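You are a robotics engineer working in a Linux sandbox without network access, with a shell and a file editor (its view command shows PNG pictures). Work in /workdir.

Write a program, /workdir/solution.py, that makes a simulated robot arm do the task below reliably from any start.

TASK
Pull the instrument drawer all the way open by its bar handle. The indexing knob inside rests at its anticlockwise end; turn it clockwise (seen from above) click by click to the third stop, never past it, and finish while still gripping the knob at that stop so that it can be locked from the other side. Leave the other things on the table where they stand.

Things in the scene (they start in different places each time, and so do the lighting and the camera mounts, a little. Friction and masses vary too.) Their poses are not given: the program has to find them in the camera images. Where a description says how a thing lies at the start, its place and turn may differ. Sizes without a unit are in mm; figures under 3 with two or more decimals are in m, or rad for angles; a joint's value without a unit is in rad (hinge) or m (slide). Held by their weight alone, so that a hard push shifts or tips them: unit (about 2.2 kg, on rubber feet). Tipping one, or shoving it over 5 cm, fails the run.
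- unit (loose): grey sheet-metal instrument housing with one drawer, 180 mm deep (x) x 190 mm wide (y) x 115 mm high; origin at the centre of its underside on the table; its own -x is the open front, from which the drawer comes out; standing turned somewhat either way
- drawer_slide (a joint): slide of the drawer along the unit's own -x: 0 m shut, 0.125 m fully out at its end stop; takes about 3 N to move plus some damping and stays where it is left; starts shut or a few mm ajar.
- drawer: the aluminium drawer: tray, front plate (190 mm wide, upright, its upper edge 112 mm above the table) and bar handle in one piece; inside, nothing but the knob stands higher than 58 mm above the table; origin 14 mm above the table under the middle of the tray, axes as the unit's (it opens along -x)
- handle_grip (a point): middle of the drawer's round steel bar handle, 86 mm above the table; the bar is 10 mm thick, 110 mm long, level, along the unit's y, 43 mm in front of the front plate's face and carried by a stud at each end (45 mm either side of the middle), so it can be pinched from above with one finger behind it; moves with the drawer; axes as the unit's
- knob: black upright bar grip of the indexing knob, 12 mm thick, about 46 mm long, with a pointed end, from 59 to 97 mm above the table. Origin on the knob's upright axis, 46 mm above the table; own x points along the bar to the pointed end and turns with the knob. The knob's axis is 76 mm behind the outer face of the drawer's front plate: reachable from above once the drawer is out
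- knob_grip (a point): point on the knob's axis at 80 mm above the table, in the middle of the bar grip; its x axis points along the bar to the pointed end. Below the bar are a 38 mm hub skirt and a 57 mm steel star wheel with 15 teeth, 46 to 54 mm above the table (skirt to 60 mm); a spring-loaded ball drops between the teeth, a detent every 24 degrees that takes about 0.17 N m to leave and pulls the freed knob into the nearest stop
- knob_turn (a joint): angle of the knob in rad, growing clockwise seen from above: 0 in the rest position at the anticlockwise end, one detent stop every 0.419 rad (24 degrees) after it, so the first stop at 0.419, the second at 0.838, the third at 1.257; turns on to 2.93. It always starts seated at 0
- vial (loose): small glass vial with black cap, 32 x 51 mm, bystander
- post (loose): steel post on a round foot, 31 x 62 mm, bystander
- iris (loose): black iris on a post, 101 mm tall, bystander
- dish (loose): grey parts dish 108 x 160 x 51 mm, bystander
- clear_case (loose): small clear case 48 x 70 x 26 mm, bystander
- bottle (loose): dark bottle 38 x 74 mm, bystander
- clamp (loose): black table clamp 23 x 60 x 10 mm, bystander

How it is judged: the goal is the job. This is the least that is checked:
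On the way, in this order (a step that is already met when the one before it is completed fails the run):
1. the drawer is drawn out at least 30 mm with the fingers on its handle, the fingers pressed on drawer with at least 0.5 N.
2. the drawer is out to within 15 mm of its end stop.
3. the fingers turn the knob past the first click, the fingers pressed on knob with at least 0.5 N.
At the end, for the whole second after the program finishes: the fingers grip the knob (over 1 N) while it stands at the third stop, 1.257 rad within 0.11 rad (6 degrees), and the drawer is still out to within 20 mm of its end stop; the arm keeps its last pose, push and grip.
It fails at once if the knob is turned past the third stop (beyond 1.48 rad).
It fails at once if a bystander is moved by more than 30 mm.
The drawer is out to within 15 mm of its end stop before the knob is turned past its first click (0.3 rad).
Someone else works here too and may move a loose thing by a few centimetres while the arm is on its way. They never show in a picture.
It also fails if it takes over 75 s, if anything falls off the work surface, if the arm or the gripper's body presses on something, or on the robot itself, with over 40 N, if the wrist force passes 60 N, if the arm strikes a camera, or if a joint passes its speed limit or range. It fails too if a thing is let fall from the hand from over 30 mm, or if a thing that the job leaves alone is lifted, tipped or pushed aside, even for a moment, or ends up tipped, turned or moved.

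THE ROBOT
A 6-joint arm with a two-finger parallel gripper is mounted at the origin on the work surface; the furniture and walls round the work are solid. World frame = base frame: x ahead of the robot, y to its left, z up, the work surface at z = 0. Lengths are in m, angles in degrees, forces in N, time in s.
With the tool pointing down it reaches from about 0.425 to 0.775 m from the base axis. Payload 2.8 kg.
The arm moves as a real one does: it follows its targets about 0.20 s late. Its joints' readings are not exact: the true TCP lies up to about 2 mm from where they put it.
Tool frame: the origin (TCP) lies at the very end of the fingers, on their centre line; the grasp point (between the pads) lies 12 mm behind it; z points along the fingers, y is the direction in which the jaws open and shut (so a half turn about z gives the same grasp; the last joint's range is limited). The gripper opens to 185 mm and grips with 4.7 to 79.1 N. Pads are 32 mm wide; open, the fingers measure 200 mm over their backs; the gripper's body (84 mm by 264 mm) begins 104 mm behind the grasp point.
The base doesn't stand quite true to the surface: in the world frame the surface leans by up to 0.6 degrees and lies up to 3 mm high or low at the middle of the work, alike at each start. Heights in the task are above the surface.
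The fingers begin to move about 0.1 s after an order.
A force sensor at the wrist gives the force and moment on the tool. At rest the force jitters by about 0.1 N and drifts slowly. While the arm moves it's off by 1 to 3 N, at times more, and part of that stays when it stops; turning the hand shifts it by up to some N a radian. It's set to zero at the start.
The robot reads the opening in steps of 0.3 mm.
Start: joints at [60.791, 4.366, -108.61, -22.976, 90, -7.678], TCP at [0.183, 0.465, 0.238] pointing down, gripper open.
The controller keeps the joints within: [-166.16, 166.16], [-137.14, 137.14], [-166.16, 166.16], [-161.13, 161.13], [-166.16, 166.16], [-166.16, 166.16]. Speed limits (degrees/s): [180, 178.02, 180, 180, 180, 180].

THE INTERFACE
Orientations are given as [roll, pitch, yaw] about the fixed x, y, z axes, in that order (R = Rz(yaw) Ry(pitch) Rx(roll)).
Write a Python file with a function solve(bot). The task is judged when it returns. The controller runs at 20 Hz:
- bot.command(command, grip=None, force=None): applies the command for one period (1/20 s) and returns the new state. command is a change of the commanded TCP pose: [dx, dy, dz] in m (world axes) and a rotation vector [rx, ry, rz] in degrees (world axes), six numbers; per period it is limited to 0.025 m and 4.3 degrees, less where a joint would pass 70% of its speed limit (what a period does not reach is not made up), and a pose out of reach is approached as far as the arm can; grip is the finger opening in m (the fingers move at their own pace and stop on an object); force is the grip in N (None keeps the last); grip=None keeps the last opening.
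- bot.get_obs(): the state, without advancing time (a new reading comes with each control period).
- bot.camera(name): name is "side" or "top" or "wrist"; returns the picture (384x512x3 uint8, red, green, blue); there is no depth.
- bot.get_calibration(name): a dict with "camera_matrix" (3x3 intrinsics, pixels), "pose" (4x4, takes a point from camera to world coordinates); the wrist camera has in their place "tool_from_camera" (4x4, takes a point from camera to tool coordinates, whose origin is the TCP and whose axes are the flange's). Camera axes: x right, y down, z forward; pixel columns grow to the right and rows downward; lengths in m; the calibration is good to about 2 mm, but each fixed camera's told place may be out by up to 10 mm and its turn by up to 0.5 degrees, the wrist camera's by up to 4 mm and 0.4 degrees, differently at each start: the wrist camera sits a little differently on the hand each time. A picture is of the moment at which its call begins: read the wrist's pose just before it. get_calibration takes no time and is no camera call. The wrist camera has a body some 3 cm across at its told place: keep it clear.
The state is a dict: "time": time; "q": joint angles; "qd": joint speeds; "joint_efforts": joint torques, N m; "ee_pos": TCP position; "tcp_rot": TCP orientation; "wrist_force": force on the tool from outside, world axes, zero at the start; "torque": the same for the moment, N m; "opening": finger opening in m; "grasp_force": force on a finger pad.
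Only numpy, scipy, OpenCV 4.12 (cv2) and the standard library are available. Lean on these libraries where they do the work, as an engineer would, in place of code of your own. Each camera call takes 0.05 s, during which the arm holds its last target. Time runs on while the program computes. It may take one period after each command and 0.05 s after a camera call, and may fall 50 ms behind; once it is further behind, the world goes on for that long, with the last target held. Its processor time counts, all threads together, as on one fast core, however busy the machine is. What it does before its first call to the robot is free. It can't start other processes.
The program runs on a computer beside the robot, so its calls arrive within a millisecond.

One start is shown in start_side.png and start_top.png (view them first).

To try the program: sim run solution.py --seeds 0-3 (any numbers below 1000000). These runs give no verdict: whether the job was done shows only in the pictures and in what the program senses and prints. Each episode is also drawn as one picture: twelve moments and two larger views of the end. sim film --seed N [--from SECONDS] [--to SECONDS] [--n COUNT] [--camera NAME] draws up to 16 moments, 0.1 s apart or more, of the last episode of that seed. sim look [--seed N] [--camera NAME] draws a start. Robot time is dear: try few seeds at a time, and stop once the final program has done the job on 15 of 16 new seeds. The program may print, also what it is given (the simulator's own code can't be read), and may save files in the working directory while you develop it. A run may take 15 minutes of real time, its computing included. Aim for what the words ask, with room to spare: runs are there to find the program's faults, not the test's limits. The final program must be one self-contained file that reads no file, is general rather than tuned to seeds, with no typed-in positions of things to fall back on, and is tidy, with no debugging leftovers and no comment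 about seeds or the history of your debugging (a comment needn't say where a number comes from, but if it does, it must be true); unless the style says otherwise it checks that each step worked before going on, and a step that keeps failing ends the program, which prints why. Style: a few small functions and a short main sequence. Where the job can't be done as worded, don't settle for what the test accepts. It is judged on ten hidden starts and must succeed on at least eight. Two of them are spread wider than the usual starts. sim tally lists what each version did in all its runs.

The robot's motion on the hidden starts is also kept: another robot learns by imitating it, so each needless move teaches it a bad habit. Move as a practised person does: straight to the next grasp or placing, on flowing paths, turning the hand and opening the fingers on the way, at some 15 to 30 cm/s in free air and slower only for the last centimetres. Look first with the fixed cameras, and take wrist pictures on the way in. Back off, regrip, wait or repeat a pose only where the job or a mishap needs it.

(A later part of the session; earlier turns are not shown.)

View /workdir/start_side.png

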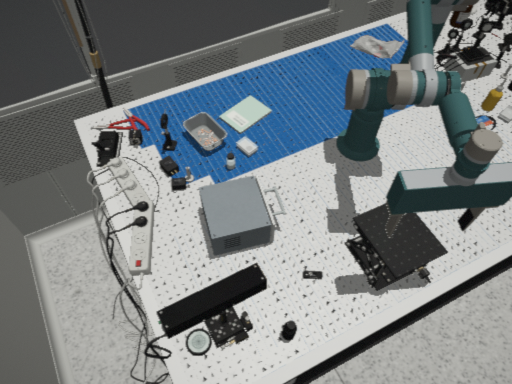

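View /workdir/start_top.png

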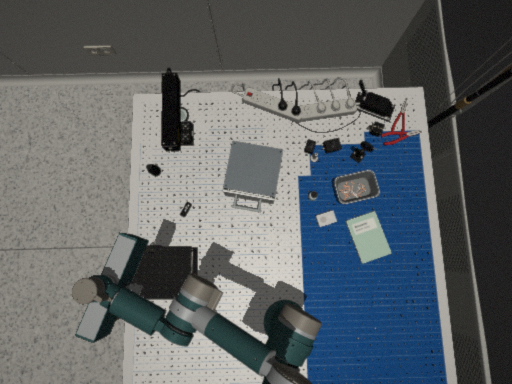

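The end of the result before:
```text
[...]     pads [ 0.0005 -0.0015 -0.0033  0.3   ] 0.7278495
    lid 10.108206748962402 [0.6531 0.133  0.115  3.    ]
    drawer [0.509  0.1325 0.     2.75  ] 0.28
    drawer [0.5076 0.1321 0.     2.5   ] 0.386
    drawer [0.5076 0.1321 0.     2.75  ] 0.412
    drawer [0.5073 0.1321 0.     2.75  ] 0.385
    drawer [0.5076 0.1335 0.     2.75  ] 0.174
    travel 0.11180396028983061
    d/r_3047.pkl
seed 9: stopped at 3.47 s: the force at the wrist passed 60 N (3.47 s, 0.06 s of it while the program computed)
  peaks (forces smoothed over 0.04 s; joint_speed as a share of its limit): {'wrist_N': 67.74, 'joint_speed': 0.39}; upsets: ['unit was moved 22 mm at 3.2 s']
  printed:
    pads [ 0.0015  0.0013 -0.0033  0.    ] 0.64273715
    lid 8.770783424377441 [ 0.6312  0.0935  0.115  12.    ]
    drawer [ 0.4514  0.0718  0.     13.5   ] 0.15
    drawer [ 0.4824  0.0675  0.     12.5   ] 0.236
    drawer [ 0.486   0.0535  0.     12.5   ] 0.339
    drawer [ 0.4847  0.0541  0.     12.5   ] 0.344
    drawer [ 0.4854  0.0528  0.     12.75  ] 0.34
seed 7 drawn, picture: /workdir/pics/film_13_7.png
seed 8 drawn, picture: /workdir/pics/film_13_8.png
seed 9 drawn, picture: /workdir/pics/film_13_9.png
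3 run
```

```bash
cd /workdir; ls d; cat > lg.py <<'E'
import pickle,sys,numpy as np,cv2
np.set_printoptions(precision=4,suppress=True,linewidth=200)
D=pickle.load(open('d/r_%s.pkl'%sys.argv[1],'rb'));a,b=float(sys.argv[2]),float(sys.argv[3])
t=np.array([.1833,.4647,.2377,0,0,68.47])
for c,g,o in D['log']:
    t=t+c
    if a<=o['time']<=b: print('%.2f'%o['time'],(t[[0,1,2]]*1000).round(1),t[5].round(1),(o['ee_pos']*1000).round(1),o['tcp_rot'][2].round(1),o['wrist_force'].round(1),o['torque'].round(3),round(o['opening']*1000,1),round(o['grasp_force'],1))
print([round(p[1]['time'],2) for p in D['pics']])
I=[p[2][...,::-1] for p in D['pics'][3:]];I+=[I[0]*0]*(-len(I)%4)
cv2.imwrite('v_w.png',np.vstack([np.hstack(I[i:i+4]) for i in range(0,len(I),4)]))
E
python3 lg.py 3047 1.5 9;  python3 lg.py 0578 3 9
```

View /workdir/v_w.png

View /workdir/pics/film_13_9.png

```text
a_597_141.pkl
a_615_191.pkl
a_635_50.pkl
a_659_52.pkl
r_0578.pkl
r_3047.pkl
start0_16.pkl
start0_867.pkl
start0_911.pkl
start0_987.pkl
start4_33.pkl
start4_875.pkl
1.52 [355.6 286.  237.7] 93.0 [325.3 322.3 241.7] 93.0 [ 2.1 -0.9  0.3] [-0.005  0.015  0.036] 34.0 0.0
1.57 [363.9 277.3 237.7] 93.0 [333.6 313.6 241.7] 93.1 [2.2 0.1 0.1] [ 0.001 -0.013  0.031] 34.0 0.0
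1.62 [372.3 268.7 237.7] 93.0 [341.8 304.8 241.7] 93.1 [ 1.8 -0.3 -0.2] [0.002 0.002 0.029] 34.0 0.0
1.67 [380.6 260.1 237.7] 93.0 [349.6 295.8 241.7] 93.1 [ 1.7 -0.7  0.1] [0.002 0.004 0.032] 34.0 0.0
1.72 [388.9 251.4 237.7] 93.0 [357.1 286.7 241.3] 93.1 [ 1.5 -0.6 -0.2] [-0.015  0.019  0.028] 34.0 0.0
1.77 [397.3 242.8 237.7] 93.0 [364.7 277.7 240.7] 93.1 [ 1.9 -0.6 -0.9] [-0.015  0.03   0.032] 34.0 0.0
1.82 [405.6 234.2 237.7] 93.0 [372.7 268.9 240.4] 93.1 [ 1.2 -0.3  0.6] [-0.012  0.026  0.03 ] 34.0 0.0
1.87 [413.9 225.5 237.7] 93.0 [381.  260.3 240.4] 93.1 [ 1.3  0.3 -0.1] [-0.002  0.004  0.035] 34.0 0.0
1.92 [422.2 216.9 237.7] 93.0 [389.3 251.7 240.4] 93.1 [ 2.5 -0.3 -0.4] [-0.007  0.001  0.037] 34.0 0.0
1.97 [430.6 208.2 237.7] 93.0 [397.6 243.1 240.4] 93.1 [ 2.1 -0.4  0.4] [-0.008  0.017  0.019] 34.0 0.0
2.02 [438.9 199.6 237.7] 93.0 [405.9 234.5 240.4] 93.1 [ 1.6 -0.2 -0.9] [-0.004  0.003  0.03 ] 34.0 0.0
2.07 [447.2 191.  237.7] 93.0 [414.2 225.9 240.4] 93.1 [ 1.5 -0.6 -0.5] [-0.002 -0.005  0.028] 34.0 0.0
2.12 [455.3 182.6 237.7] 93.0 [422.6 217.4 240.5] 93.1 [ 1.3 -0.1 -0.5] [-0.002  0.016  0.036] 34.0 0.0
2.17 [462.9 174.7 236.9] 93.0 [431.  208.8 240.6] 93.1 [ 2.3 -1.1  0.1] [-0.003  0.003  0.028] 34.0 0.0
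2.22 [469.9 167.4 234.9] 93.0 [439.3 200.3 240.6] 93.1 [ 1.9 -0.5  0.6] [-0.005 -0.002  0.032] 34.0 0.0
2.27 [476.4 160.7 231.6] 93.0 [447.3 192.  240.3] 93.1 [ 2.2 -0.4 -0.4] [-0.017 -0.001  0.036] 34.0 0.0
2.37 [488.3 148.4 220.6] 93.0 [462.1 176.9 238.4] 93.0 [ 3.1 -1.1  0.1] [-0.084 -0.051  0.019] 34.0 0.0
2.42 [493.4 143.1 214.7] 93.0 [468.3 170.7 236.6] 93.1 [ 1.8 -0.   0.4] [0.02  0.049 0.028] 34.0 0.0
2.47 [497.6 138.7 208. ] 93.0 [475.1 164.2 233.5] 93.1 [ 1.7 -0.9  0.7] [-0.009  0.011  0.023] 34.0 0.0
2.52 [501.2 134.9 200.6] 93.0 [481.7 157.7 228.9] 93.1 [ 2.1 -1.1 -0.8] [-0.045  0.012  0.036] 34.0 0.0
2.62 [507.4 128.6 185.1] 93.0 [494.3 146.8 219.4] 93.0 [ 2.7 -1.4 -0.4] [-0.071 -0.068  0.043] 34.0 0.0
2.67 [509.8 126.4 176.1] 92.8 [499.  142.7 214.3] 93.0 [ 2.  -0.9  0.1] [-0.025  0.02   0.028] 34.0 0.0
2.72 [511.5 125.3 168.3] 92.7 [503.5 138.8 208. ] 93.0 [1.4 0.1 0.9] [-0.034 -0.02   0.021] 34.0 0.0
2.77 [512.4 125.1 161.8] 92.6 [507.2 135.3 199.9] 93.0 [ 1.5 -1.2  0.5] [-0.043 -0.023  0.031] 34.0 0.0
2.87 [510.8 128.5 153.5] 92.5 [511.3 130.2 182.7] 92.8 [ 2.2 -1.6 -1.3] [-0.05  -0.018  0.027] 34.0 0.0
2.92 [509.5 130.  148.1] 92.6 [512.4 129.1 176. ] 92.7 [ 2.  -1.2 -1. ] [-0.084 -0.015  0.022] 34.0 0.0
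2.97 [508.7 130.9 141.5] 92.7 [513.4 129.1 170.4] 92.7 [ 2.  -0.2 -0.4] [ 0.043 -0.007  0.026] 34.0 0.0
3.02 [508.3 131.4 133.6] 92.7 [513.8 129.1 165. ] 92.7 [ 1.1 -0.9  0.7] [0.014 0.006 0.023] 34.0 0.0
3.12 [507.8 132.  114.7] 92.7 [513.4 129.4 152.9] 92.7 [ 1.4 -1.6 -0.1] [-0.015  0.036  0.031] 34.0 0.0
3.17 [507.6 132.1 106.5] 92.7 [513.5 129.9 147.1] 92.7 [ 1.3 -0.5  0.9] [-0.011  0.058  0.024] 34.0 0.0
3.22 [507.5 132.1  99.5] 92.8 [514.2 130.4 140.1] 92.7 [ 1.9 -0.5  1.4] [-0.001 -0.019  0.034] 34.0 0.0
3.27 [507.4 132.1  93.3] 92.8 [513.9 130.8 131.2] 92.7 [ 1.7 -0.  -0. ] [-0.002  0.007  0.028] 34.0 0.0
3.37 [507.4 132.2  82.5] 92.8 [512.  131.  113.4] 92.7 [ 1.5 -0.4 -1.9] [0.001 0.042 0.027] 34.0 0.0
3.42 [507.4 132.2  78.4] 92.8 [511.7 131.  106.8] 92.7 [ 1.2 -0.5  0. ] [-0.011  0.051  0.017] 34.0 0.0
3.47 [507.3 132.2  75.5] 92.8 [512.1 131.2 101. ] 92.7 [ 0.9 -0.3  0.3] [-0.005 -0.012  0.023] 34.0 0.0
3.52 [507.3 132.2  73.9] 92.8 [512.1 131.2  95.2] 92.7 [ 1.5 -0.6 -0.7] [-0.006  0.003  0.036] 34.0 0.0
3.57 [507.3 132.2  73.9] 92.8 [511.8 131.2  89.9] 92.7 [ 1.4 -0.3 -0.6] [-0.014  0.019  0.026] 34.0 0.0
3.62 [507.3 132.2  73.9] 92.8 [511.4 131.2  85.7] 92.7 [ 1.6 -0.6 -0.2] [-0.007  0.008  0.037] 34.0 0.0
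3.67 [507.3 132.2  73.9] 92.8 [510.9 131.3  82.6] 92.7 [ 2.  -0.6 -0.1] [-0.018  0.018  0.032] 30.0 0.0
3.72 [507.3 132.2  73.9] 92.8 [510.4 131.5  80.3] 92.7 [ 1.6 -0.7 -0. ] [-0.006  0.032  0.039] 22.5 0.0
3.77 [507.3 132.2  73.9] 92.8 [511.  131.7  79.8] 92.7 [ 5.6 -1.6  3.3] [-0.126 -0.944 -0.001] 13.7 1.8
3.82 [507.3 132.2  73.9] 92.8 [511.1 131.8  79.4] 92.7 [ 0.5 -4.  14.7] [-0.846  0.436 -0.085] 9.7 15.0
3.87 [507.3 132.2  73.9] 92.8 [511.3 131.9  79.4] 92.7 [-1.1 -4.4 13.7] [-0.931  0.715 -0.084] 9.7 15.0
3.92 [507.3 132.2  73.9] 92.8 [511.4 131.9  79.4] 92.7 [-1.2 -4.1 13.5] [-0.928  0.696 -0.086] 9.7 15.0
3.97 [507.3 132.2  73.9] 92.8 [511.5 131.9  79.4] 92.7 [-1.2 -4.3 13.7] [-0.937  0.704 -0.092] 9.7 15.0
4.02 [507.3 132.2  73.9] 92.8 [511.6 131.9  79.4] 92.7 [-1.1 -4.3 13.9] [-0.944  0.693 -0.091] 9.7 15.0
4.07 [507.3 132.2  73.9] 92.8 [511.6 131.9  79.4] 92.7 [-1.3 -4.3 13.9] [-0.951  0.697 -0.086] 9.7 15.0
4.12 [507.3 132.2  73.9] 92.8 [511.6 131.9  79.4] 92.7 [-1.1 -4.6 14. ] [-0.955  0.698 -0.092] 9.7 15.0
4.17 [507.3 132.2  73.9] 92.8 [511.6 131.9  79.4] 92.7 [-1.2 -4.5 13.9] [-0.939  0.705 -0.097] 9.7 15.0
4.22 [507.3 132.2  73.9] 92.8 [511.6 131.9  79.4] 92.7 [-1.3 -4.3 13.9] [-0.951  0.694 -0.081] 9.7 15.0
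4.27 [507.3 132.2  73.9] 92.8 [511.6 131.9  79.4] 92.7 [-1.2 -4.5 13.8] [-0.953  0.689 -0.084] 9.7 15.0
4.32 [507.3 132.2  73.9] 92.8 [511.6 131.9  79.4] 92.7 [-1.2 -4.4 14. ] [-0.95   0.699 -0.095] 9.7 15.0
4.37 [506.1 132.1  73.5] 92.8 [511.7 131.9  79.4] 92.7 [-1.2 -4.4 13.8] [-0.951  0.688 -0.092] 9.7 15.0
4.42 [503.6 132.   73.7] 92.8 [511.6 131.9  79.4] 92.7 [ 0.1 -4.2 13.5] [-0.909  0.431 -0.077] 9.7 15.0
4.47 [499.8 131.8  73.8] 92.8 [511.6 131.9  79.4] 92.7 [ 5.1 -3.5 11.7] [-0.702 -0.82  -0.085] 9.7 15.0
4.52 [494.9 131.6  73.8] 92.8 [511.1 131.8  79.2] 92.7 [ 6.  -2.7 14.3] [-0.493 -0.971 -0.089] 9.7 15.0
4.57 [488.6 131.3  73.8] 92.8 [509.2 131.8  78.4] 92.7 [ 6.3 -2.3 12.4] [-0.392 -1.032 -0.084] 9.7 15.0
4.62 [481.1 130.9  73.9] 92.8 [505.9 131.7  77.7] 92.7 [ 6.4 -1.8 11.9] [-0.325 -1.055 -0.066] 9.7 15.0
4.67 [473.6 130.5  73.9] 92.8 [501.6 131.5  77.3] 92.7 [ 6.3 -1.2 11.4] [-0.301 -1.095 -0.078] 9.7 15.0
4.72 [466.1 130.2  73.9] 92.8 [496.3 131.3  77.2] 92.7 [ 5.9 -1.8  9.7] [-0.246 -1.108 -0.07 ] 9.7 15.0
4.77 [458.6 129.8  73.9] 92.8 [490.  131.1  77. ] 92.7 [ 6.1 -1.2  8.6] [-0.175 -1.097 -0.072] 9.7 15.0
4.82 [451.1 129.5  73.9] 92.8 [483.2 130.8  76.8] 92.7 [ 6.  -0.5  7.6] [-0.09  -1.081 -0.073] 9.7 15.0
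4.87 [443.7 129.1  73.9] 92.8 [475.9 130.5  76.6] 92.7 [ 6.  -0.5  7.5] [-0.012 -1.066 -0.075] 9.7 15.0
4.92 [436.2 128.7  73.9] 92.8 [468.5 130.2  76.4] 92.7 [5.5 0.2 5.8] [ 0.066 -1.059 -0.083] 9.7 15.0
4.97 [429.1 128.4  73.9] 92.8 [461.  129.9  76.2] 92.7 [ 5.  -0.3  5.1] [ 0.163 -1.059 -0.086] 9.7 15.0
5.02 [422.7 128.1  73.9] 92.8 [453.4 129.6  76. ] 92.7 [ 5.2 -0.3  4. ] [ 0.25  -1.043 -0.093] 9.7 15.0
5.07 [417.2 127.8  73.9] 92.8 [446.  129.3  75.8] 92.7 [4.5 0.6 3.4] [ 0.305 -0.947 -0.085] 9.7 15.0
5.12 [412.5 127.6  73.9] 92.8 [438.7 129.   75.7] 92.7 [4.6 1.3 2.6] [ 0.41  -0.956 -0.092] 9.7 15.0
5.17 [408.6 127.4  73.9] 92.8 [432.  128.8  75.5] 92.7 [4.7 0.9 2.1] [ 0.495 -0.902 -0.092] 9.7 15.0
5.22 [406.  127.3  73.9] 92.8 [425.9 128.5  75.4] 92.8 [4.8 1.5 1.9] [ 0.556 -0.868 -0.086] 9.7 15.0
5.27 [404.5 127.2  73.9] 92.8 [420.6 128.3  75.3] 92.8 [4.  2.2 1.3] [ 0.622 -0.82  -0.094] 9.7 15.0
5.32 [403.7 127.2  73.9] 92.8 [416.  128.1  75.2] 92.8 [3.7 2.2 1.5] [ 0.671 -0.8   -0.083] 9.7 15.0
5.37 [403.2 127.2  73.9] 92.8 [412.3 127.9  75. ] 92.8 [3.6 1.9 0.9] [ 0.71  -0.735 -0.087] 9.7 15.0
5.42 [402.9 127.1  73.9] 92.8 [409.4 127.8  74.9] 92.8 [3.8 2.  0.8] [ 0.739 -0.715 -0.08 ] 9.7 15.0
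5.47 [402.3 127.1  73.9] 92.8 [407.3 127.7  74.7] 92.8 [4.  2.3 0.7] [ 0.734 -0.715 -0.084] 9.7 15.0
5.52 [401.7 127.1  73.9] 92.8 [405.8 127.7  74.7] 92.8 [4.3 2.1 0.7] [ 0.724 -0.73  -0.089] 9.7 15.0
5.57 [401.1 127.1  73.9] 92.8 [404.8 127.6  74.7] 92.8 [4.3 2.5 0.8] [ 0.734 -0.763 -0.08 ] 9.7 15.0
5.62 [400.5 127.   73.9] 92.8 [403.9 127.6  74.7] 92.8 [4.3 2.3 0.7] [ 0.759 -0.769 -0.084] 9.7 15.0
5.67 [399.9 127.   73.9] 92.8 [403.1 127.6  74.7] 92.8 [4.1 2.2 0.5] [ 0.781 -0.775 -0.075] 9.7 15.0
5.72 [399.3 127.   73.9] 92.8 [402.3 127.5  74.7] 92.8 [4.3 2.1 0.5] [ 0.679 -0.785 -0.077] 9.7 15.0
5.77 [398.7 126.9  73.9] 92.8 [401.6 127.4  74.7] 92.8 [4.3 2.2 0.4] [ 0.723 -0.783 -0.084] 9.7 15.0
5.82 [398.1 126.9  73.9] 92.8 [400.8 127.4  74.7] 92.8 [4.5 2.4 0.5] [ 0.732 -0.773 -0.063] 9.7 15.0
5.87 [397.5 126.9  73.9] 92.8 [400.2 127.4  74.7] 92.7 [4.3 2.3 0.7] [ 0.735 -0.783 -0.075] 9.7 15.0
5.92 [396.9 126.9  73.9] 92.8 [399.5 127.4  74.7] 92.8 [4.3 2.2 0.7] [ 0.75  -0.774 -0.086] 9.7 15.0
5.97 [396.3 126.8  73.9] 92.8 [398.8 127.3  74.6] 92.8 [4.5 2.1 0.6] [ 0.75  -0.776 -0.076] 9.7 15.0
6.02 [395.7 126.8  73.9] 92.8 [398.2 127.3  74.7] 92.8 [4.5 2.  0.7] [ 0.696 -0.778 -0.071] 9.7 15.0
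6.07 [395.1 126.8  73.9] 92.8 [397.7 127.2  74.7] 92.8 [ 7.9  1.3 -2.3] [ 0.491 -1.652 -0.067] 9.7 15.0
6.12 [394.5 126.7  73.9] 92.8 [397.5 127.2  75. ] 92.7 [ 9.9 -0.1 -1.9] [ 0.172 -2.031 -0.054] 9.7 15.0
6.17 [394.5 126.7  73.9] 92.8 [397.3 127.1  75.2] 92.7 [10.1  0.1 -1.9] [ 0.192 -2.049 -0.044] 9.7 15.0
6.22 [394.5 126.7  73.9] 92.8 [396.8 127.   75.2] 92.7 [ 9.3  0.2 -1.9] [ 0.189 -1.988 -0.044] 9.7 15.0
6.27 [394.5 126.7  73.9] 92.8 [396.3 127.   75.2] 92.7 [ 9.2  0.2 -1.9] [ 0.204 -1.951 -0.046] 9.7 15.0
6.32 [394.5 126.7  73.9] 92.8 [396.  126.9  75.1] 92.7 [ 9.5  0.4 -2. ] [ 0.197 -1.957 -0.053] 9.7 15.0
6.37 [394.5 126.7  73.9] 92.8 [395.8 126.9  75.1] 92.7 [ 9.5  0.3 -2.1] [ 0.2   -1.959 -0.045] 9.7 15.0
6.42 [394.5 126.7  73.9] 92.8 [395.7 126.9  75.2] 92.7 [ 9.5  0.3 -1.9] [ 0.192 -1.976 -0.029] 9.7 15.0
6.47 [394.5 126.7  73.9] 92.8 [395.7 126.9  75.2] 92.7 [ 9.6  0.3 -1.8] [ 0.21  -1.977 -0.032] 9.7 15.0
6.52 [394.5 126.7  73.9] 92.8 [395.6 126.9  75.2] 92.7 [ 9.7  0.2 -1.9] [ 0.209 -1.984 -0.036] 9.7 15.0
6.62 [394.5 126.7  73.9] 92.8 [395.6 126.9  75.2] 92.7 [ 9.7  0.4 -2.1] [ 0.207 -2.013 -0.032] 9.7 15.0
6.67 [394.5 126.7  73.9] 92.8 [395.6 126.9  75.2] 92.7 [ 9.7  0.2 -2. ] [ 0.207 -2.017 -0.029] 9.7 15.0
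6.72 [394.5 126.7  73.9] 92.8 [395.1 126.8  74.9] 92.7 [ 2.5 -0.7  0.9] [-0.008 -0.048  0.017] 13.7 0.0
6.77 [394.5 126.7  73.9] 92.8 [394.5 126.9  74.6] 92.7 [ 1.9 -0.4  0.2] [-0.001 -0.003  0.036] 21.2 0.0
6.82 [394.5 126.7  73.9] 92.8 [394.2 126.9  74.4] 92.7 [ 1.8 -0.6 -0. ] [0.005 0.003 0.044] 29.0 0.0
6.87 [394.5 126.7  73.9] 92.8 [394.1 126.9  74.4] 92.7 [ 1.8 -0.6 -0.1] [-0.004  0.004  0.033] 32.1 0.0
6.92 [394.5 126.7  73.9] 92.8 [394.1 126.9  74.4] 92.8 [ 1.7 -0.5  0.1] [-0.002  0.01   0.022] 33.4 0.0
6.97 [394.5 126.7  73.9] 92.8 [394.1 127.   74.4] 92.8 [ 1.9 -0.5  0.1] [-0.001  0.005  0.035] 33.7 0.0
7.02 [394.5 126.7  75.1] 92.8 [394.1 127.   74.4] 92.8 [ 1.8 -0.5 -0.1] [-0.003  0.002  0.035] 34.0 0.0
7.07 [394.5 126.7  77.6] 92.8 [394.2 127.   74.5] 92.8 [ 1.9 -0.5 -0.6] [0.003 0.009 0.04 ] 34.0 0.0
7.12 [394.5 126.7  81.4] 92.8 [394.1 127.   74.9] 92.8 [ 2.2 -0.1  0.2] [ 0.005 -0.04   0.033] 34.0 0.0
7.17 [394.5 126.7  86.4] 92.8 [392.8 126.8  75.1] 92.8 [ 2.1 -0.3  0. ] [ 0.007 -0.032  0.027] 34.0 0.0
7.22 [394.5 126.7  92.6] 92.8 [391.1 126.5  76. ] 92.8 [ 0.6 -0.6 -1.2] [-0.012  0.047  0.031] 34.0 0.0
7.27 [394.5 126.7 100.1] 92.8 [390.5 126.4  78.5] 92.8 [ 1.6 -0.9 -1.7] [-0.009  0.022  0.023] 34.0 0.0
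7.32 [394.5 126.7 107.3] 92.8 [390.5 126.4  82.5] 92.8 [ 2.3 -0.8 -1.5] [-0.005 -0.009  0.032] 34.0 0.0
7.37 [394.5 126.7 113.6] 92.8 [390.8 126.5  87.8] 92.8 [ 1.4 -0.7 -1.4] [-0.005 -0.012  0.033] 34.0 0.0
7.42 [394.5 126.7 119.1] 92.8 [391.3 126.6  93.9] 92.8 [ 1.  -0.4 -0.8] [-0.    -0.     0.029] 34.0 0.0
7.47 [394.5 126.7 123.8] 92.8 [391.8 126.6 100.4] 92.8 [ 1.5 -0.1  0.5] [-0.005 -0.011  0.032] 34.0 0.0
7.52 [394.5 126.7 127.7] 92.8 [392.3 126.7 106.7] 92.8 [ 2.  -0.5  0.9] [-0.006 -0.016  0.036] 34.0 0.0
7.57 [394.5 126.7 130.3] 92.8 [392.6 126.8 112.7] 92.8 [ 1.7 -0.3  0.7] [-0.002 -0.014  0.026] 34.0 0.0
7.62 [394.5 126.7 131.8] 92.8 [392.9 126.8 118. ] 92.8 [ 1.6 -0.7  0.2] [-0.004 -0.008  0.027] 34.0 0.0
7.67 [394.5 126.7 132.7] 92.8 [393.  126.8 122.4] 92.8 [ 1.5 -0.5  0.6] [-0.005 -0.01   0.029] 34.0 0.0
7.72 [394.5 126.7 133.2] 92.8 [393.1 126.8 125.9] 92.8 [ 1.4 -0.1  0.6] [-0.    -0.007  0.038] 34.0 0.0
7.77 [394.5 126.7 133.5] 92.8 [393.1 126.9 128.4] 92.8 [ 1.8 -0.1  0.6] [-0.007 -0.001  0.039] 34.0 0.0
7.87 [399.5 127.  133.8] 92.8 [393.4 126.9 131.4] 92.8 [ 1.6 -0.4  0.4] [-0.005  0.015  0.036] 34.0 0.0
7.92 [403.2 127.2 133.8] 92.8 [393.8 126.9 132.2] 92.8 [ 1.1 -0.9 -0.1] [-0.019  0.049  0.035] 34.0 0.0
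7.97 [408.2 127.4 133.9] 92.8 [395.3 127.2 133.3] 92.8 [ 0.8 -0.7  0.1] [-0.012  0.07   0.026] 34.0 0.0
8.02 [414.5 127.7 133.9] 92.8 [398.2 127.6 134.8] 92.8 [ 0.9 -0.3  0.7] [0.003 0.06  0.042] 34.0 0.0
8.07 [422.  128.1 133.9] 92.8 [402.  128.2 135.7] 92.8 [ 1.  -0.4  0.2] [-0.012  0.054  0.029] 34.0 0.0
8.12 [428.9 128.4 133.9] 92.8 [406.4 128.9 135.9] 92.8 [ 0.4 -0.2  0.4] [-0.014  0.068  0.027] 34.0 0.0
8.17 [435.1 128.7 133.9] 92.8 [411.6 129.5 135.7] 92.8 [ 0.7 -0.9  0.5] [-0.002  0.04   0.03 ] 34.0 0.0
8.22 [440.5 128.9 133.9] 92.8 [417.5 130.  135.5] 92.8 [ 0.9 -1.2  0.4] [0.002 0.025 0.037] 34.0 0.0
8.27 [445.1 129.2 133.9] 92.8 [423.5 130.4 135.4] 92.9 [ 1.8 -0.6  0.2] [-0.018 -0.003  0.029] 34.0 0.0
8.32 [448.8 129.3 133.9] 92.8 [429.4 130.8 135.3] 92.9 [ 2.  -0.2  0.4] [ 0.002 -0.028  0.03 ] 34.0 0.0
8.37 [451.3 129.5 133.9] 92.8 [434.9 131.1 135.2] 92.9 [ 1.8 -0.2 -0.4] [-0.006 -0.035  0.024] 34.0 0.0
8.42 [452.6 129.5 133.9] 92.8 [439.8 131.3 135.2] 92.9 [ 2.1 -0.1 -0.2] [-0.004 -0.027  0.036] 34.0 0.0
8.47 [453.4 129.6 133.9] 92.8 [443.9 131.3 135.1] 92.9 [ 2.5 -0.2 -0.3] [ 0.    -0.042  0.03 ] 34.0 0.0
8.52 [453.8 129.6 133.9] 92.8 [447.1 131.2 135. ] 92.9 [ 1.9 -0.4 -0.1] [-0.002 -0.049  0.031] 34.0 0.0
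8.57 [454.1 129.6 133.9] 92.8 [449.5 131.  134.9] 92.8 [ 1.8 -0.6 -0.2] [-0.011 -0.049  0.03 ] 34.0 0.0
8.67 [459.6 129.9 133.9] 92.8 [452.2 130.6 134.8] 92.8 [ 1.8 -0.4 -0.2] [-0.009 -0.015  0.031] 34.0 0.0
8.72 [463.6 130.1 133.9] 92.8 [453.2 130.4 134.8] 92.8 [ 1.3 -0.5 -0. ] [-0.016  0.056  0.028] 34.0 0.0
8.77 [468.8 130.3 133.9] 92.8 [455.  130.3 134.7] 92.8 [ 0.9 -0.3 -0.1] [-0.012  0.08   0.022] 34.0 0.0
8.82 [475.3 130.6 133.9] 92.8 [458.  130.4 134.9] 92.8 [ 1.2 -0.  -0.5] [-0.003  0.059  0.023] 34.0 0.0
8.87 [482.9 131.  133.9] 92.8 [461.9 130.5 135. ] 92.8 [ 1.5 -0.2 -0.2] [-0.013  0.061  0.03 ] 34.0 0.0
8.92 [489.6 131.3 133.9] 92.8 [466.7 130.7 135. ] 92.8 [ 1.7 -0.2 -0. ] [-0.007  0.057  0.027] 34.0 0.0
8.97 [495.6 131.6 133.9] 92.8 [472.4 130.9 135. ] 92.8 [ 2.1 -0.6 -0. ] [-0.003  0.039  0.013] 34.0 0.0
[0.0, 0.05, 0.1, 2.27, 2.52, 2.77, 3.02, 3.27, 6.52, 7.77, 8.57, 9.37, 10.72, 12.07]
3.02 [457.9 114.7  84. ] 99.2 [462.  118.4 116.4] 99.0 [-0.7  0.4 -0.3] [ 0.017  0.017 -0.005] 34.0 0.0
3.08 [458.  114.6  80.1] 99.2 [461.7 117.9 108.1] 99.0 [-0.   0.4 -1.3] [-0.003  0.018 -0.004] 34.0 0.0
3.12 [458.  114.5  77.5] 99.2 [461.4 117.4 100.9] 99.1 [-0.6  0.1 -1. ] [0.013 0.046 0.002] 34.0 0.0
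3.17 [458.  114.4  76. ] 99.2 [461.2 117.   94.9] 99.2 [-0.3  0.3 -0.6] [-0.012  0.033 -0.007] 34.0 0.0
3.23 [458.  114.4  75.2] 99.2 [461.1 116.7  90.1] 99.2 [-0.9  0.5 -0.4] [0.001 0.034 0.003] 34.0 0.0
3.27 [458.  114.4  74.7] 99.2 [461.1 116.5  86.5] 99.2 [-0.4  0.2 -0.7] [0.011 0.032 0.005] 34.0 0.0
3.33 [458.  114.4  74.4] 99.2 [461.1 116.3  83.8] 99.3 [-0.7  0.7 -0.2] [0.019 0.007 0.003] 34.0 0.0
3.38 [458.  114.4  74.4] 99.2 [460.8 116.1  81.7] 99.3 [-0.6  0.6  0.3] [0.005 0.021 0.005] 34.0 0.0
3.42 [458.  114.4  74.4] 99.2 [460.3 115.9  80. ] 99.3 [-0.9  0.8  0.2] [0.014 0.029 0.002] 34.0 0.0
3.48 [458.  114.4  74.4] 99.2 [459.9 115.6  78.7] 99.3 [-0.9  0.7 -0.3] [0.015 0.045 0.008] 30.0 0.0
3.52 [458.  114.4  74.4] 99.2 [459.6 115.5  77.8] 99.3 [-0.8  0.7  0.2] [-0.003  0.051  0.007] 22.5 0.0
3.58 [458.  114.4  74.4] 99.2 [459.3 115.3  77.2] 99.3 [-2.2  1.   1.6] [-0.04   0.513 -0.016] 13.7 1.4
3.62 [458.  114.4  74.4] 99.2 [459.2 115.2  76.8] 99.3 [-4.2  1.9  4.5] [ 0.169  0.88  -0.135] 9.7 15.0
3.67 [458.  114.4  74.4] 99.2 [459.3 115.2  76.8] 99.3 [-4.1  1.8  6.5] [ 0.288  0.833 -0.13 ] 9.7 15.0
3.73 [458.  114.4  74.4] 99.2 [459.4 115.3  76.8] 99.3 [-4.2  1.9  7.1] [ 0.287  0.817 -0.127] 9.7 15.0
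3.77 [458.  114.4  74.4] 99.2 [459.4 115.3  76.8] 99.3 [-4.   1.9  6.9] [ 0.293  0.827 -0.118] 9.7 15.0
3.83 [458.  114.4  74.4] 99.2 [459.4 115.3  76.8] 99.3 [-4.   2.   6.9] [ 0.313  0.825 -0.131] 9.7 15.0
3.88 [458.  114.4  74.4] 99.2 [459.4 115.3  76.8] 99.3 [-4.1  1.9  7. ] [ 0.325  0.838 -0.136] 9.7 15.0
3.92 [458.  114.4  74.4] 99.2 [459.4 115.3  76.8] 99.3 [-4.3  2.   7. ] [ 0.308  0.832 -0.137] 9.7 15.0
3.98 [458.  114.4  74.4] 99.2 [459.4 115.3  76.8] 99.3 [-4.1  2.   6.9] [ 0.323  0.833 -0.126] 9.7 15.0
4.03 [458.  114.4  74.4] 99.2 [459.4 115.3  76.8] 99.3 [-4.1  2.   7.1] [ 0.323  0.845 -0.123] 9.7 15.0
4.08 [458.  114.4  74.4] 99.2 [459.5 115.3  76.8] 99.3 [-4.1  1.9  7.2] [ 0.327  0.833 -0.132] 9.7 15.0
4.12 [458.  114.4  74.4] 99.2 [459.4 115.3  76.8] 99.3 [-4.2  2.   7.1] [ 0.324  0.826 -0.134] 9.7 15.0
4.17 [456.8 114.2  74.4] 99.2 [459.4 115.3  76.8] 99.3 [-4.1  2.   7.1] [ 0.314  0.835 -0.129] 9.7 15.0
4.22 [454.3 113.8  74.4] 99.2 [459.4 115.3  76.8] 99.3 [-2.5  2.2  6.2] [ 0.374  0.458 -0.125] 9.7 15.0
4.28 [450.6 113.2  74.4] 99.2 [459.4 115.3  76.8] 99.3 [2.8 2.9 3.9] [ 0.529 -0.727 -0.13 ] 9.7 15.0
4.33 [445.7 112.4  74.4] 99.2 [458.9 115.2  76.7] 99.3 [ 2.5  4.  10.4] [ 0.776 -0.701 -0.123] 9.7 15.0
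4.38 [439.5 111.4  74.4] 99.2 [457.7 115.   76.7] 99.3 [ 3.7  4.9 11.8] [ 0.991 -0.816 -0.127] 9.7 15.0
4.42 [432.1 110.1  74.4] 99.2 [455.1 114.6  76.6] 99.3 [ 4.2  4.3 11.9] [ 0.945 -0.884 -0.128] 9.7 15.0
4.47 [424.7 108.9  74.4] 99.2 [451.2 114.   76.7] 99.3 [ 4.   5.1 11.2] [ 1.009 -0.913 -0.133] 9.7 15.0
4.53 [417.3 107.7  74.4] 99.2 [446.  113.2  76.6] 99.3 [ 3.   5.3 11.2] [ 1.035 -0.889 -0.122] 9.7 15.0
4.58 [409.9 106.5  74.4] 99.2 [439.9 112.2  76.5] 99.3 [ 3.2  5.7 10.2] [ 1.076 -0.88  -0.122] 9.7 15.0
4.62 [402.5 105.3  74.4] 99.2 [433.  111.2  76.3] 99.3 [2.4 5.5 8.4] [ 1.122 -0.843 -0.12 ] 9.7 15.0
4.67 [395.1 104.1  74.4] 99.2 [425.8 110.1  76. ] 99.3 [2.5 5.2 7.3] [ 1.171 -0.82  -0.12 ] 9.7 15.0
4.72 [387.7 102.9  74.4] 99.2 [418.4 108.9  75.8] 99.3 [3.1 5.4 6.6] [ 1.215 -0.806 -0.133] 9.7 15.0
4.78 [380.7 101.8  74.4] 99.2 [411.  107.8  75.6] 99.3 [2.5 6.5 5.2] [ 1.251 -0.801 -0.129] 9.7 15.0
4.83 [374.4 100.8  74.4] 99.2 [403.5 106.6  75.4] 99.3 [1.9 6.3 4.2] [ 1.303 -0.78  -0.125] 9.7 15.0
4.88 [369.   99.9  74.4] 99.2 [396.1 105.5  75.3] 99.3 [1.7 6.  3.4] [ 1.347 -0.75  -0.139] 9.7 15.0
4.92 [364.3  99.1  74.4] 99.2 [389.  104.3  75.2] 99.3 [1.8 5.2 3.4] [ 1.172 -0.73  -0.132] 9.7 15.0
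4.97 [360.5  98.5  74.4] 99.2 [382.3 103.2  75. ] 99.3 [2.2 5.3 3.1] [ 1.064 -0.705 -0.113] 9.7 15.0
5.03 [357.9  98.1  74.4] 99.2 [376.3 102.2  74.9] 99.3 [1.7 5.1 2.5] [ 1.025 -0.653 -0.103] 9.7 15.0
5.08 [356.4  97.8  74.4] 99.2 [371.  101.4  74.8] 99.3 [1.4 5.9 2.3] [ 1.112 -0.606 -0.094] 9.7 15.0
5.12 [355.6  97.7  74.4] 99.2 [366.6 100.6  74.7] 99.3 [1.4 5.1 1.7] [ 0.991 -0.589 -0.104] 9.7 15.0
5.17 [355.1  97.6  74.4] 99.2 [363.  100.1  74.7] 99.3 [1.4 4.4 1.2] [ 1.03  -0.551 -0.091] 9.7 15.0
5.22 [354.8  97.6  74.4] 99.2 [360.3  99.6  74.7] 99.3 [1.1 5.1 1.4] [ 1.059 -0.529 -0.083] 9.7 15.0
5.28 [354.2  97.5  74.4] 99.2 [358.5  99.2  74.7] 99.3 [1.1 4.6 1.2] [ 1.024 -0.524 -0.071] 9.7 15.0
5.33 [353.6  97.4  74.4] 99.2 [357.2  99.   74.9] 99.3 [1.1 4.6 1.1] [ 0.951 -0.562 -0.073] 9.7 15.0
5.38 [353.   97.3  74.4] 99.2 [356.3  98.8  74.9] 99.3 [1.5 4.5 1. ] [ 0.969 -0.586 -0.056] 9.7 15.0
5.42 [352.4  97.2  74.4] 99.2 [355.5  98.6  75. ] 99.3 [1.6 5.2 0.9] [ 1.053 -0.586 -0.044] 9.7 15.0
5.47 [351.8  97.1  74.4] 99.2 [354.7  98.5  75.1] 99.3 [1.7 4.8 0.9] [ 0.937 -0.607 -0.046] 9.7 15.0
5.53 [351.2  97.   74.4] 99.2 [354.   98.3  75.1] 99.3 [1.6 5.1 1. ] [ 1.015 -0.598 -0.036] 9.7 15.0
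5.58 [350.6  96.9  74.4] 99.2 [353.3  98.2  75.1] 99.3 [1.5 5.2 0.7] [ 1.044 -0.573 -0.047] 9.7 15.0
5.62 [350.   96.8  74.4] 99.2 [352.6  98.1  75.1] 99.2 [1.6 4.9 0.7] [ 1.046 -0.581 -0.033] 9.7 15.0
5.67 [349.4  96.7  74.4] 99.2 [352.   98.   75.1] 99.2 [1.7 5.  0.7] [ 1.054 -0.596 -0.039] 9.7 15.0
5.72 [348.8  96.6  74.4] 99.2 [351.4  97.8  75.1] 99.2 [1.5 4.9 0.8] [ 0.998 -0.596 -0.034] 9.7 15.0
5.78 [348.3  96.5  74.4] 99.2 [350.8  97.5  75.2] 99.3 [1.5 5.  0.9] [ 0.988 -0.594 -0.019] 9.7 15.0
5.83 [347.7  96.4  74.4] 99.2 [350.1  97.4  75.1] 99.2 [1.3 4.9 0.8] [ 1.02  -0.585 -0.01 ] 9.7 15.0
5.88 [347.1  96.3  74.4] 99.2 [349.5  97.3  75.1] 99.2 [1.7 5.2 0.8] [ 1.056 -0.594 -0.009] 9.7 15.0
5.92 [346.5  96.2  74.4] 99.2 [348.9  97.2  75.2] 99.3 [1.6 5.2 0.5] [ 1.079 -0.581 -0.002] 9.7 15.0
5.97 [345.9  96.1  74.4] 99.2 [348.3  97.1  75.2] 99.2 [1.5 5.  0.6] [ 1.1   -0.591 -0.006] 9.7 15.0
6.03 [345.3  96.   74.4] 99.2 [347.7  97.   75.2] 99.2 [1.7 5.3 0.6] [ 1.097 -0.582 -0.012] 9.7 15.0
6.08 [344.7  95.9  74.4] 99.2 [347.1  96.9  75.2] 99.3 [1.6 5.  0.4] [ 1.027 -0.596  0.002] 9.7 15.0
6.12 [344.1  95.8  74.4] 99.2 [346.5  96.7  75.2] 99.2 [1.7 4.8 0.4] [ 0.993 -0.611  0.01 ] 9.7 15.0
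6.17 [343.5  95.7  74.4] 99.2 [345.9  96.6  75.1] 99.2 [1.6 5.1 0.3] [ 1.024 -0.6    0.001] 9.7 15.0
6.22 [342.9  95.6  74.4] 99.2 [345.3  96.5  75.2] 99.2 [1.5 5.  0.4] [ 1.027 -0.589  0.003] 9.7 15.0
6.28 [342.3  95.5  74.4] 99.2 [344.7  96.4  75.1] 99.2 [1.6 5.2 0.6] [ 1.039 -0.6    0.006] 9.7 15.0
6.33 [341.7  95.5  74.4] 99.2 [344.1  96.3  75.2] 99.2 [1.6 5.  0.5] [ 1.038 -0.603  0.005] 9.7 15.0
6.38 [341.1  95.4  74.4] 99.2 [343.5  96.2  75.2] 99.2 [1.5 5.  0.3] [ 1.041 -0.594 -0.001] 9.7 15.0
6.42 [340.6  95.3  74.4] 99.2 [343.   96.1  75.2] 99.2 [1.7 5.1 0.4] [ 1.039 -0.591  0.017] 9.7 15.0
6.47 [340.   95.2  74.4] 99.2 [342.3  96.   75.2] 99.2 [1.6 5.  0.5] [ 1.04  -0.594  0.002] 9.7 15.0
6.53 [339.4  95.1  74.4] 99.2 [341.7  95.9  75.1] 99.2 [1.7 5.1 0.2] [ 1.04  -0.593  0.004] 9.7 15.0
6.58 [338.8  95.   74.4] 99.2 [341.2  95.8  75.2] 99.2 [1.7 5.  0.3] [ 1.055 -0.585  0.013] 9.7 15.0
6.62 [338.2  94.9  74.4] 99.2 [340.6  95.7  75.2] 99.2 [1.8 4.8 0.5] [ 1.053 -0.581  0.013] 9.7 15.0
6.67 [337.6  94.8  74.4] 99.2 [340.   95.6  75.1] 99.2 [1.9 5.  0.3] [ 1.052 -0.592 -0.004] 9.7 15.0
6.72 [337.   94.7  74.4] 99.2 [339.4  95.5  75.2] 99.2 [1.7 5.1 0. ] [ 1.07  -0.593 -0.001] 9.7 15.0
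6.78 [336.4  94.6  74.4] 99.2 [338.8  95.4  75.2] 99.2 [1.6 4.9 0. ] [ 1.054 -0.602  0.004] 9.7 15.0
6.83 [335.8  94.5  74.4] 99.2 [338.2  95.2  75.1] 99.2 [ 1.7  4.5 -0. ] [ 0.967 -0.612  0.008] 9.7 15.0
6.88 [335.2  94.4  74.4] 99.2 [337.7  95.1  75.2] 99.2 [1.9 4.6 0. ] [ 0.983 -0.598  0.023] 9.7 15.0
6.92 [334.6  94.3  74.4] 99.2 [337.   95.   75.2] 99.2 [ 1.7  4.6 -0. ] [ 0.992 -0.61   0.021] 9.7 15.0
6.97 [334.   94.2  74.4] 99.2 [336.5  94.9  75.2] 99.2 [1.5 4.6 0.4] [ 0.987 -0.607  0.022] 9.7 15.0
7.03 [333.5  94.1  74.4] 99.2 [335.9  94.8  75.2] 99.2 [ 4.1  5.1 -2.7] [ 1.034 -1.397  0.025] 9.7 15.0
7.08 [332.9  94.   74.4] 99.2 [335.9  94.5  75.5] 99.2 [ 7.2  3.8 -2.5] [ 0.777 -1.906  0.063] 9.7 15.0
7.12 [332.3  93.9  74.4] 99.2 [335.8  94.3  75.8] 99.2 [ 8.4  3.5 -2.9] [ 0.701 -2.175  0.081] 9.7 15.0
7.17 [331.7  93.8  74.4] 99.2 [335.5  94.1  76. ] 99.2 [ 8.7  3.2 -2.9] [ 0.617 -2.239  0.087] 9.7 15.0
7.22 [331.7  93.8  74.4] 99.2 [335.   93.9  76. ] 99.2 [ 8.5  3.  -3. ] [ 0.576 -2.23   0.096] 9.7 15.0
7.28 [331.7  93.8  74.4] 99.2 [334.4  93.8  76. ] 99.2 [ 8.6  2.9 -3. ] [ 0.55  -2.196  0.093] 9.7 15.0
7.33 [331.7  93.8  74.4] 99.2 [333.9  93.7  75.9] 99.2 [ 8.4  3.1 -3.3] [ 0.545 -2.185  0.096] 9.7 15.0
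7.38 [331.7  93.8  74.4] 99.2 [333.6  93.6  75.9] 99.2 [ 8.3  3.  -3.1] [ 0.543 -2.189  0.097] 9.7 15.0
7.42 [331.7  93.8  74.4] 99.2 [333.4  93.6  75.9] 99.2 [ 8.4  2.8 -3.1] [ 0.56  -2.201  0.097] 9.7 15.0
7.47 [331.7  93.8  74.4] 99.2 [333.3  93.6  75.9] 99.2 [ 8.6  3.1 -3.3] [ 0.561 -2.211  0.099] 9.7 15.0
7.53 [331.7  93.8  74.4] 99.2 [333.3  93.6  76. ] 99.2 [ 8.5  3.1 -3.1] [ 0.56  -2.215  0.102] 9.7 15.0
7.58 [331.7  93.8  74.4] 99.2 [333.3  93.6  76. ] 99.2 [ 8.5  3.  -3.1] [ 0.558 -2.222  0.099] 9.7 15.0
7.67 [331.7  93.8  74.4] 99.2 [333.2  93.6  75.9] 99.2 [ 8.8  3.  -3.2] [ 0.565 -2.236  0.098] 9.7 15.0
7.72 [331.7  93.8  74.4] 99.2 [333.2  93.5  75.9] 99.2 [ 8.6  3.1 -3.3] [ 0.574 -2.243  0.096] 9.7 15.0
7.78 [331.7  93.8  74.4] 99.2 [332.7  93.3  75.7] 99.2 [0.2 0.5 1.1] [-0.017 -0.062  0.001] 13.7 0.0
7.83 [331.7  93.8  74.4] 99.2 [332.   93.2  75.3] 99.2 [-0.5  0.9 -0.3] [ 0.013  0.013 -0.011] 21.2 0.0
7.88 [331.7  93.8  74.4] 99.2 [331.7  93.1  75.1] 99.2 [-0.8  0.8 -0. ] [ 0.018  0.041 -0.01 ] 29.0 0.0
7.92 [331.7  93.8  74.4] 99.2 [331.7  93.2  75.1] 99.2 [-0.7  0.7 -0. ] [ 0.01   0.018 -0.008] 32.1 0.0
7.97 [331.7  93.8  74.4] 99.2 [331.6  93.1  75.1] 99.2 [-0.7  0.7  0.1] [0.016 0.025 0.007] 33.4 0.0
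8.03 [331.7  93.8  74.4] 99.2 [331.7  93.1  75.1] 99.2 [-0.6  0.7  0.2] [ 0.023  0.023 -0.   ] 33.7 0.0
8.07 [331.7  93.8  75.6] 99.2 [331.6  93.1  75.1] 99.2 [-0.6  0.8  0.1] [ 0.013  0.014 -0.004] 34.0 0.0
8.12 [331.7  93.8  78.1] 99.2 [331.7  93.2  75.2] 99.2 [-0.6  0.9  0.1] [ 0.013 -0.    -0.002] 34.0 0.0
8.18 [331.7  93.8  81.9] 99.2 [331.   93.1  75.2] 99.2 [-0.4  0.6 -0.2] [-0.005 -0.035 -0.009] 34.0 0.0
8.22 [331.7  93.8  86.9] 99.2 [329.1  93.2  75.1] 99.2 [-0.5  0.9 -0.8] [0.018 0.049 0.007] 34.0 0.0
8.28 [331.7  93.8  93.1] 99.2 [327.5  93.1  76. ] 99.2 [-1.1  0.6 -1.3] [0.012 0.054 0.005] 34.0 0.0
8.32 [331.7  93.8 100.6] 99.2 [327.1  93.1  78.6] 99.2 [-0.9  0.7 -1.3] [ 0.006  0.019 -0.003] 34.0 0.0
8.38 [331.7  93.8 107.8] 99.2 [327.1  93.1  82.5] 99.2 [-0.9  0.6 -1.8] [ 0.01   0.005 -0.004] 34.0 0.0
8.43 [331.7  93.8 114.1] 99.2 [327.4  93.1  87.6] 99.2 [-1.   1.2 -0.9] [0.003 0.017 0.005] 34.0 0.0
8.47 [331.7  93.8 119.6] 99.2 [328.   93.1  93.7] 99.2 [-1.1  1.2 -0.6] [ 0.019  0.012 -0.01 ] 34.0 0.0
8.53 [331.7  93.8 124.3] 99.2 [328.7  93.2 100.3] 99.2 [-0.8  1.1 -0. ] [ 0.022  0.006 -0.   ] 34.0 0.0
8.57 [331.7  93.8 128.2] 99.2 [329.4  93.3 106.8] 99.2 [-0.5  1.1  0.5] [0.016 0.005 0.005] 34.0 0.0
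8.62 [331.7  93.8 130.8] 99.2 [329.8  93.3 112.7] 99.2 [-0.4  1.   0.7] [0.014 0.009 0.009] 34.0 0.0
8.68 [331.7  93.8 132.3] 99.2 [330.1  93.3 118. ] 99.2 [-0.7  0.8  0.4] [0.025 0.019 0.005] 34.0 0.0
8.72 [331.7  93.8 133.2] 99.2 [330.3  93.3 122.5] 99.2 [-0.4  0.5  0.4] [ 0.009  0.009 -0.007] 34.0 0.0
8.78 [331.7  93.8 133.7] 99.2 [330.3  93.3 126. ] 99.2 [-0.8  0.4  0.8] [0.015 0.02  0.009] 34.0 0.0
8.82 [331.7  93.8 134. ] 99.2 [330.3  93.3 128.5] 99.2 [-0.5  0.9  0.3] [0.015 0.023 0.002] 34.0 0.0
8.93 [336.6  94.6 134.3] 99.2 [330.1  93.5 131.4] 99.2 [-1.   0.7 -0.1] [0.017 0.041 0.   ] 34.0 0.0
8.97 [340.3  95.2 134.4] 99.2 [330.7  93.6 132.3] 99.2 [-1.1  0.9  0. ] [0.017 0.072 0.003] 34.0 0.0
[0.0, 0.05, 0.1, 2.02, 2.27, 2.52, 2.77, 7.58, 8.82, 9.62, 10.43, 11.78, 13.12]
```

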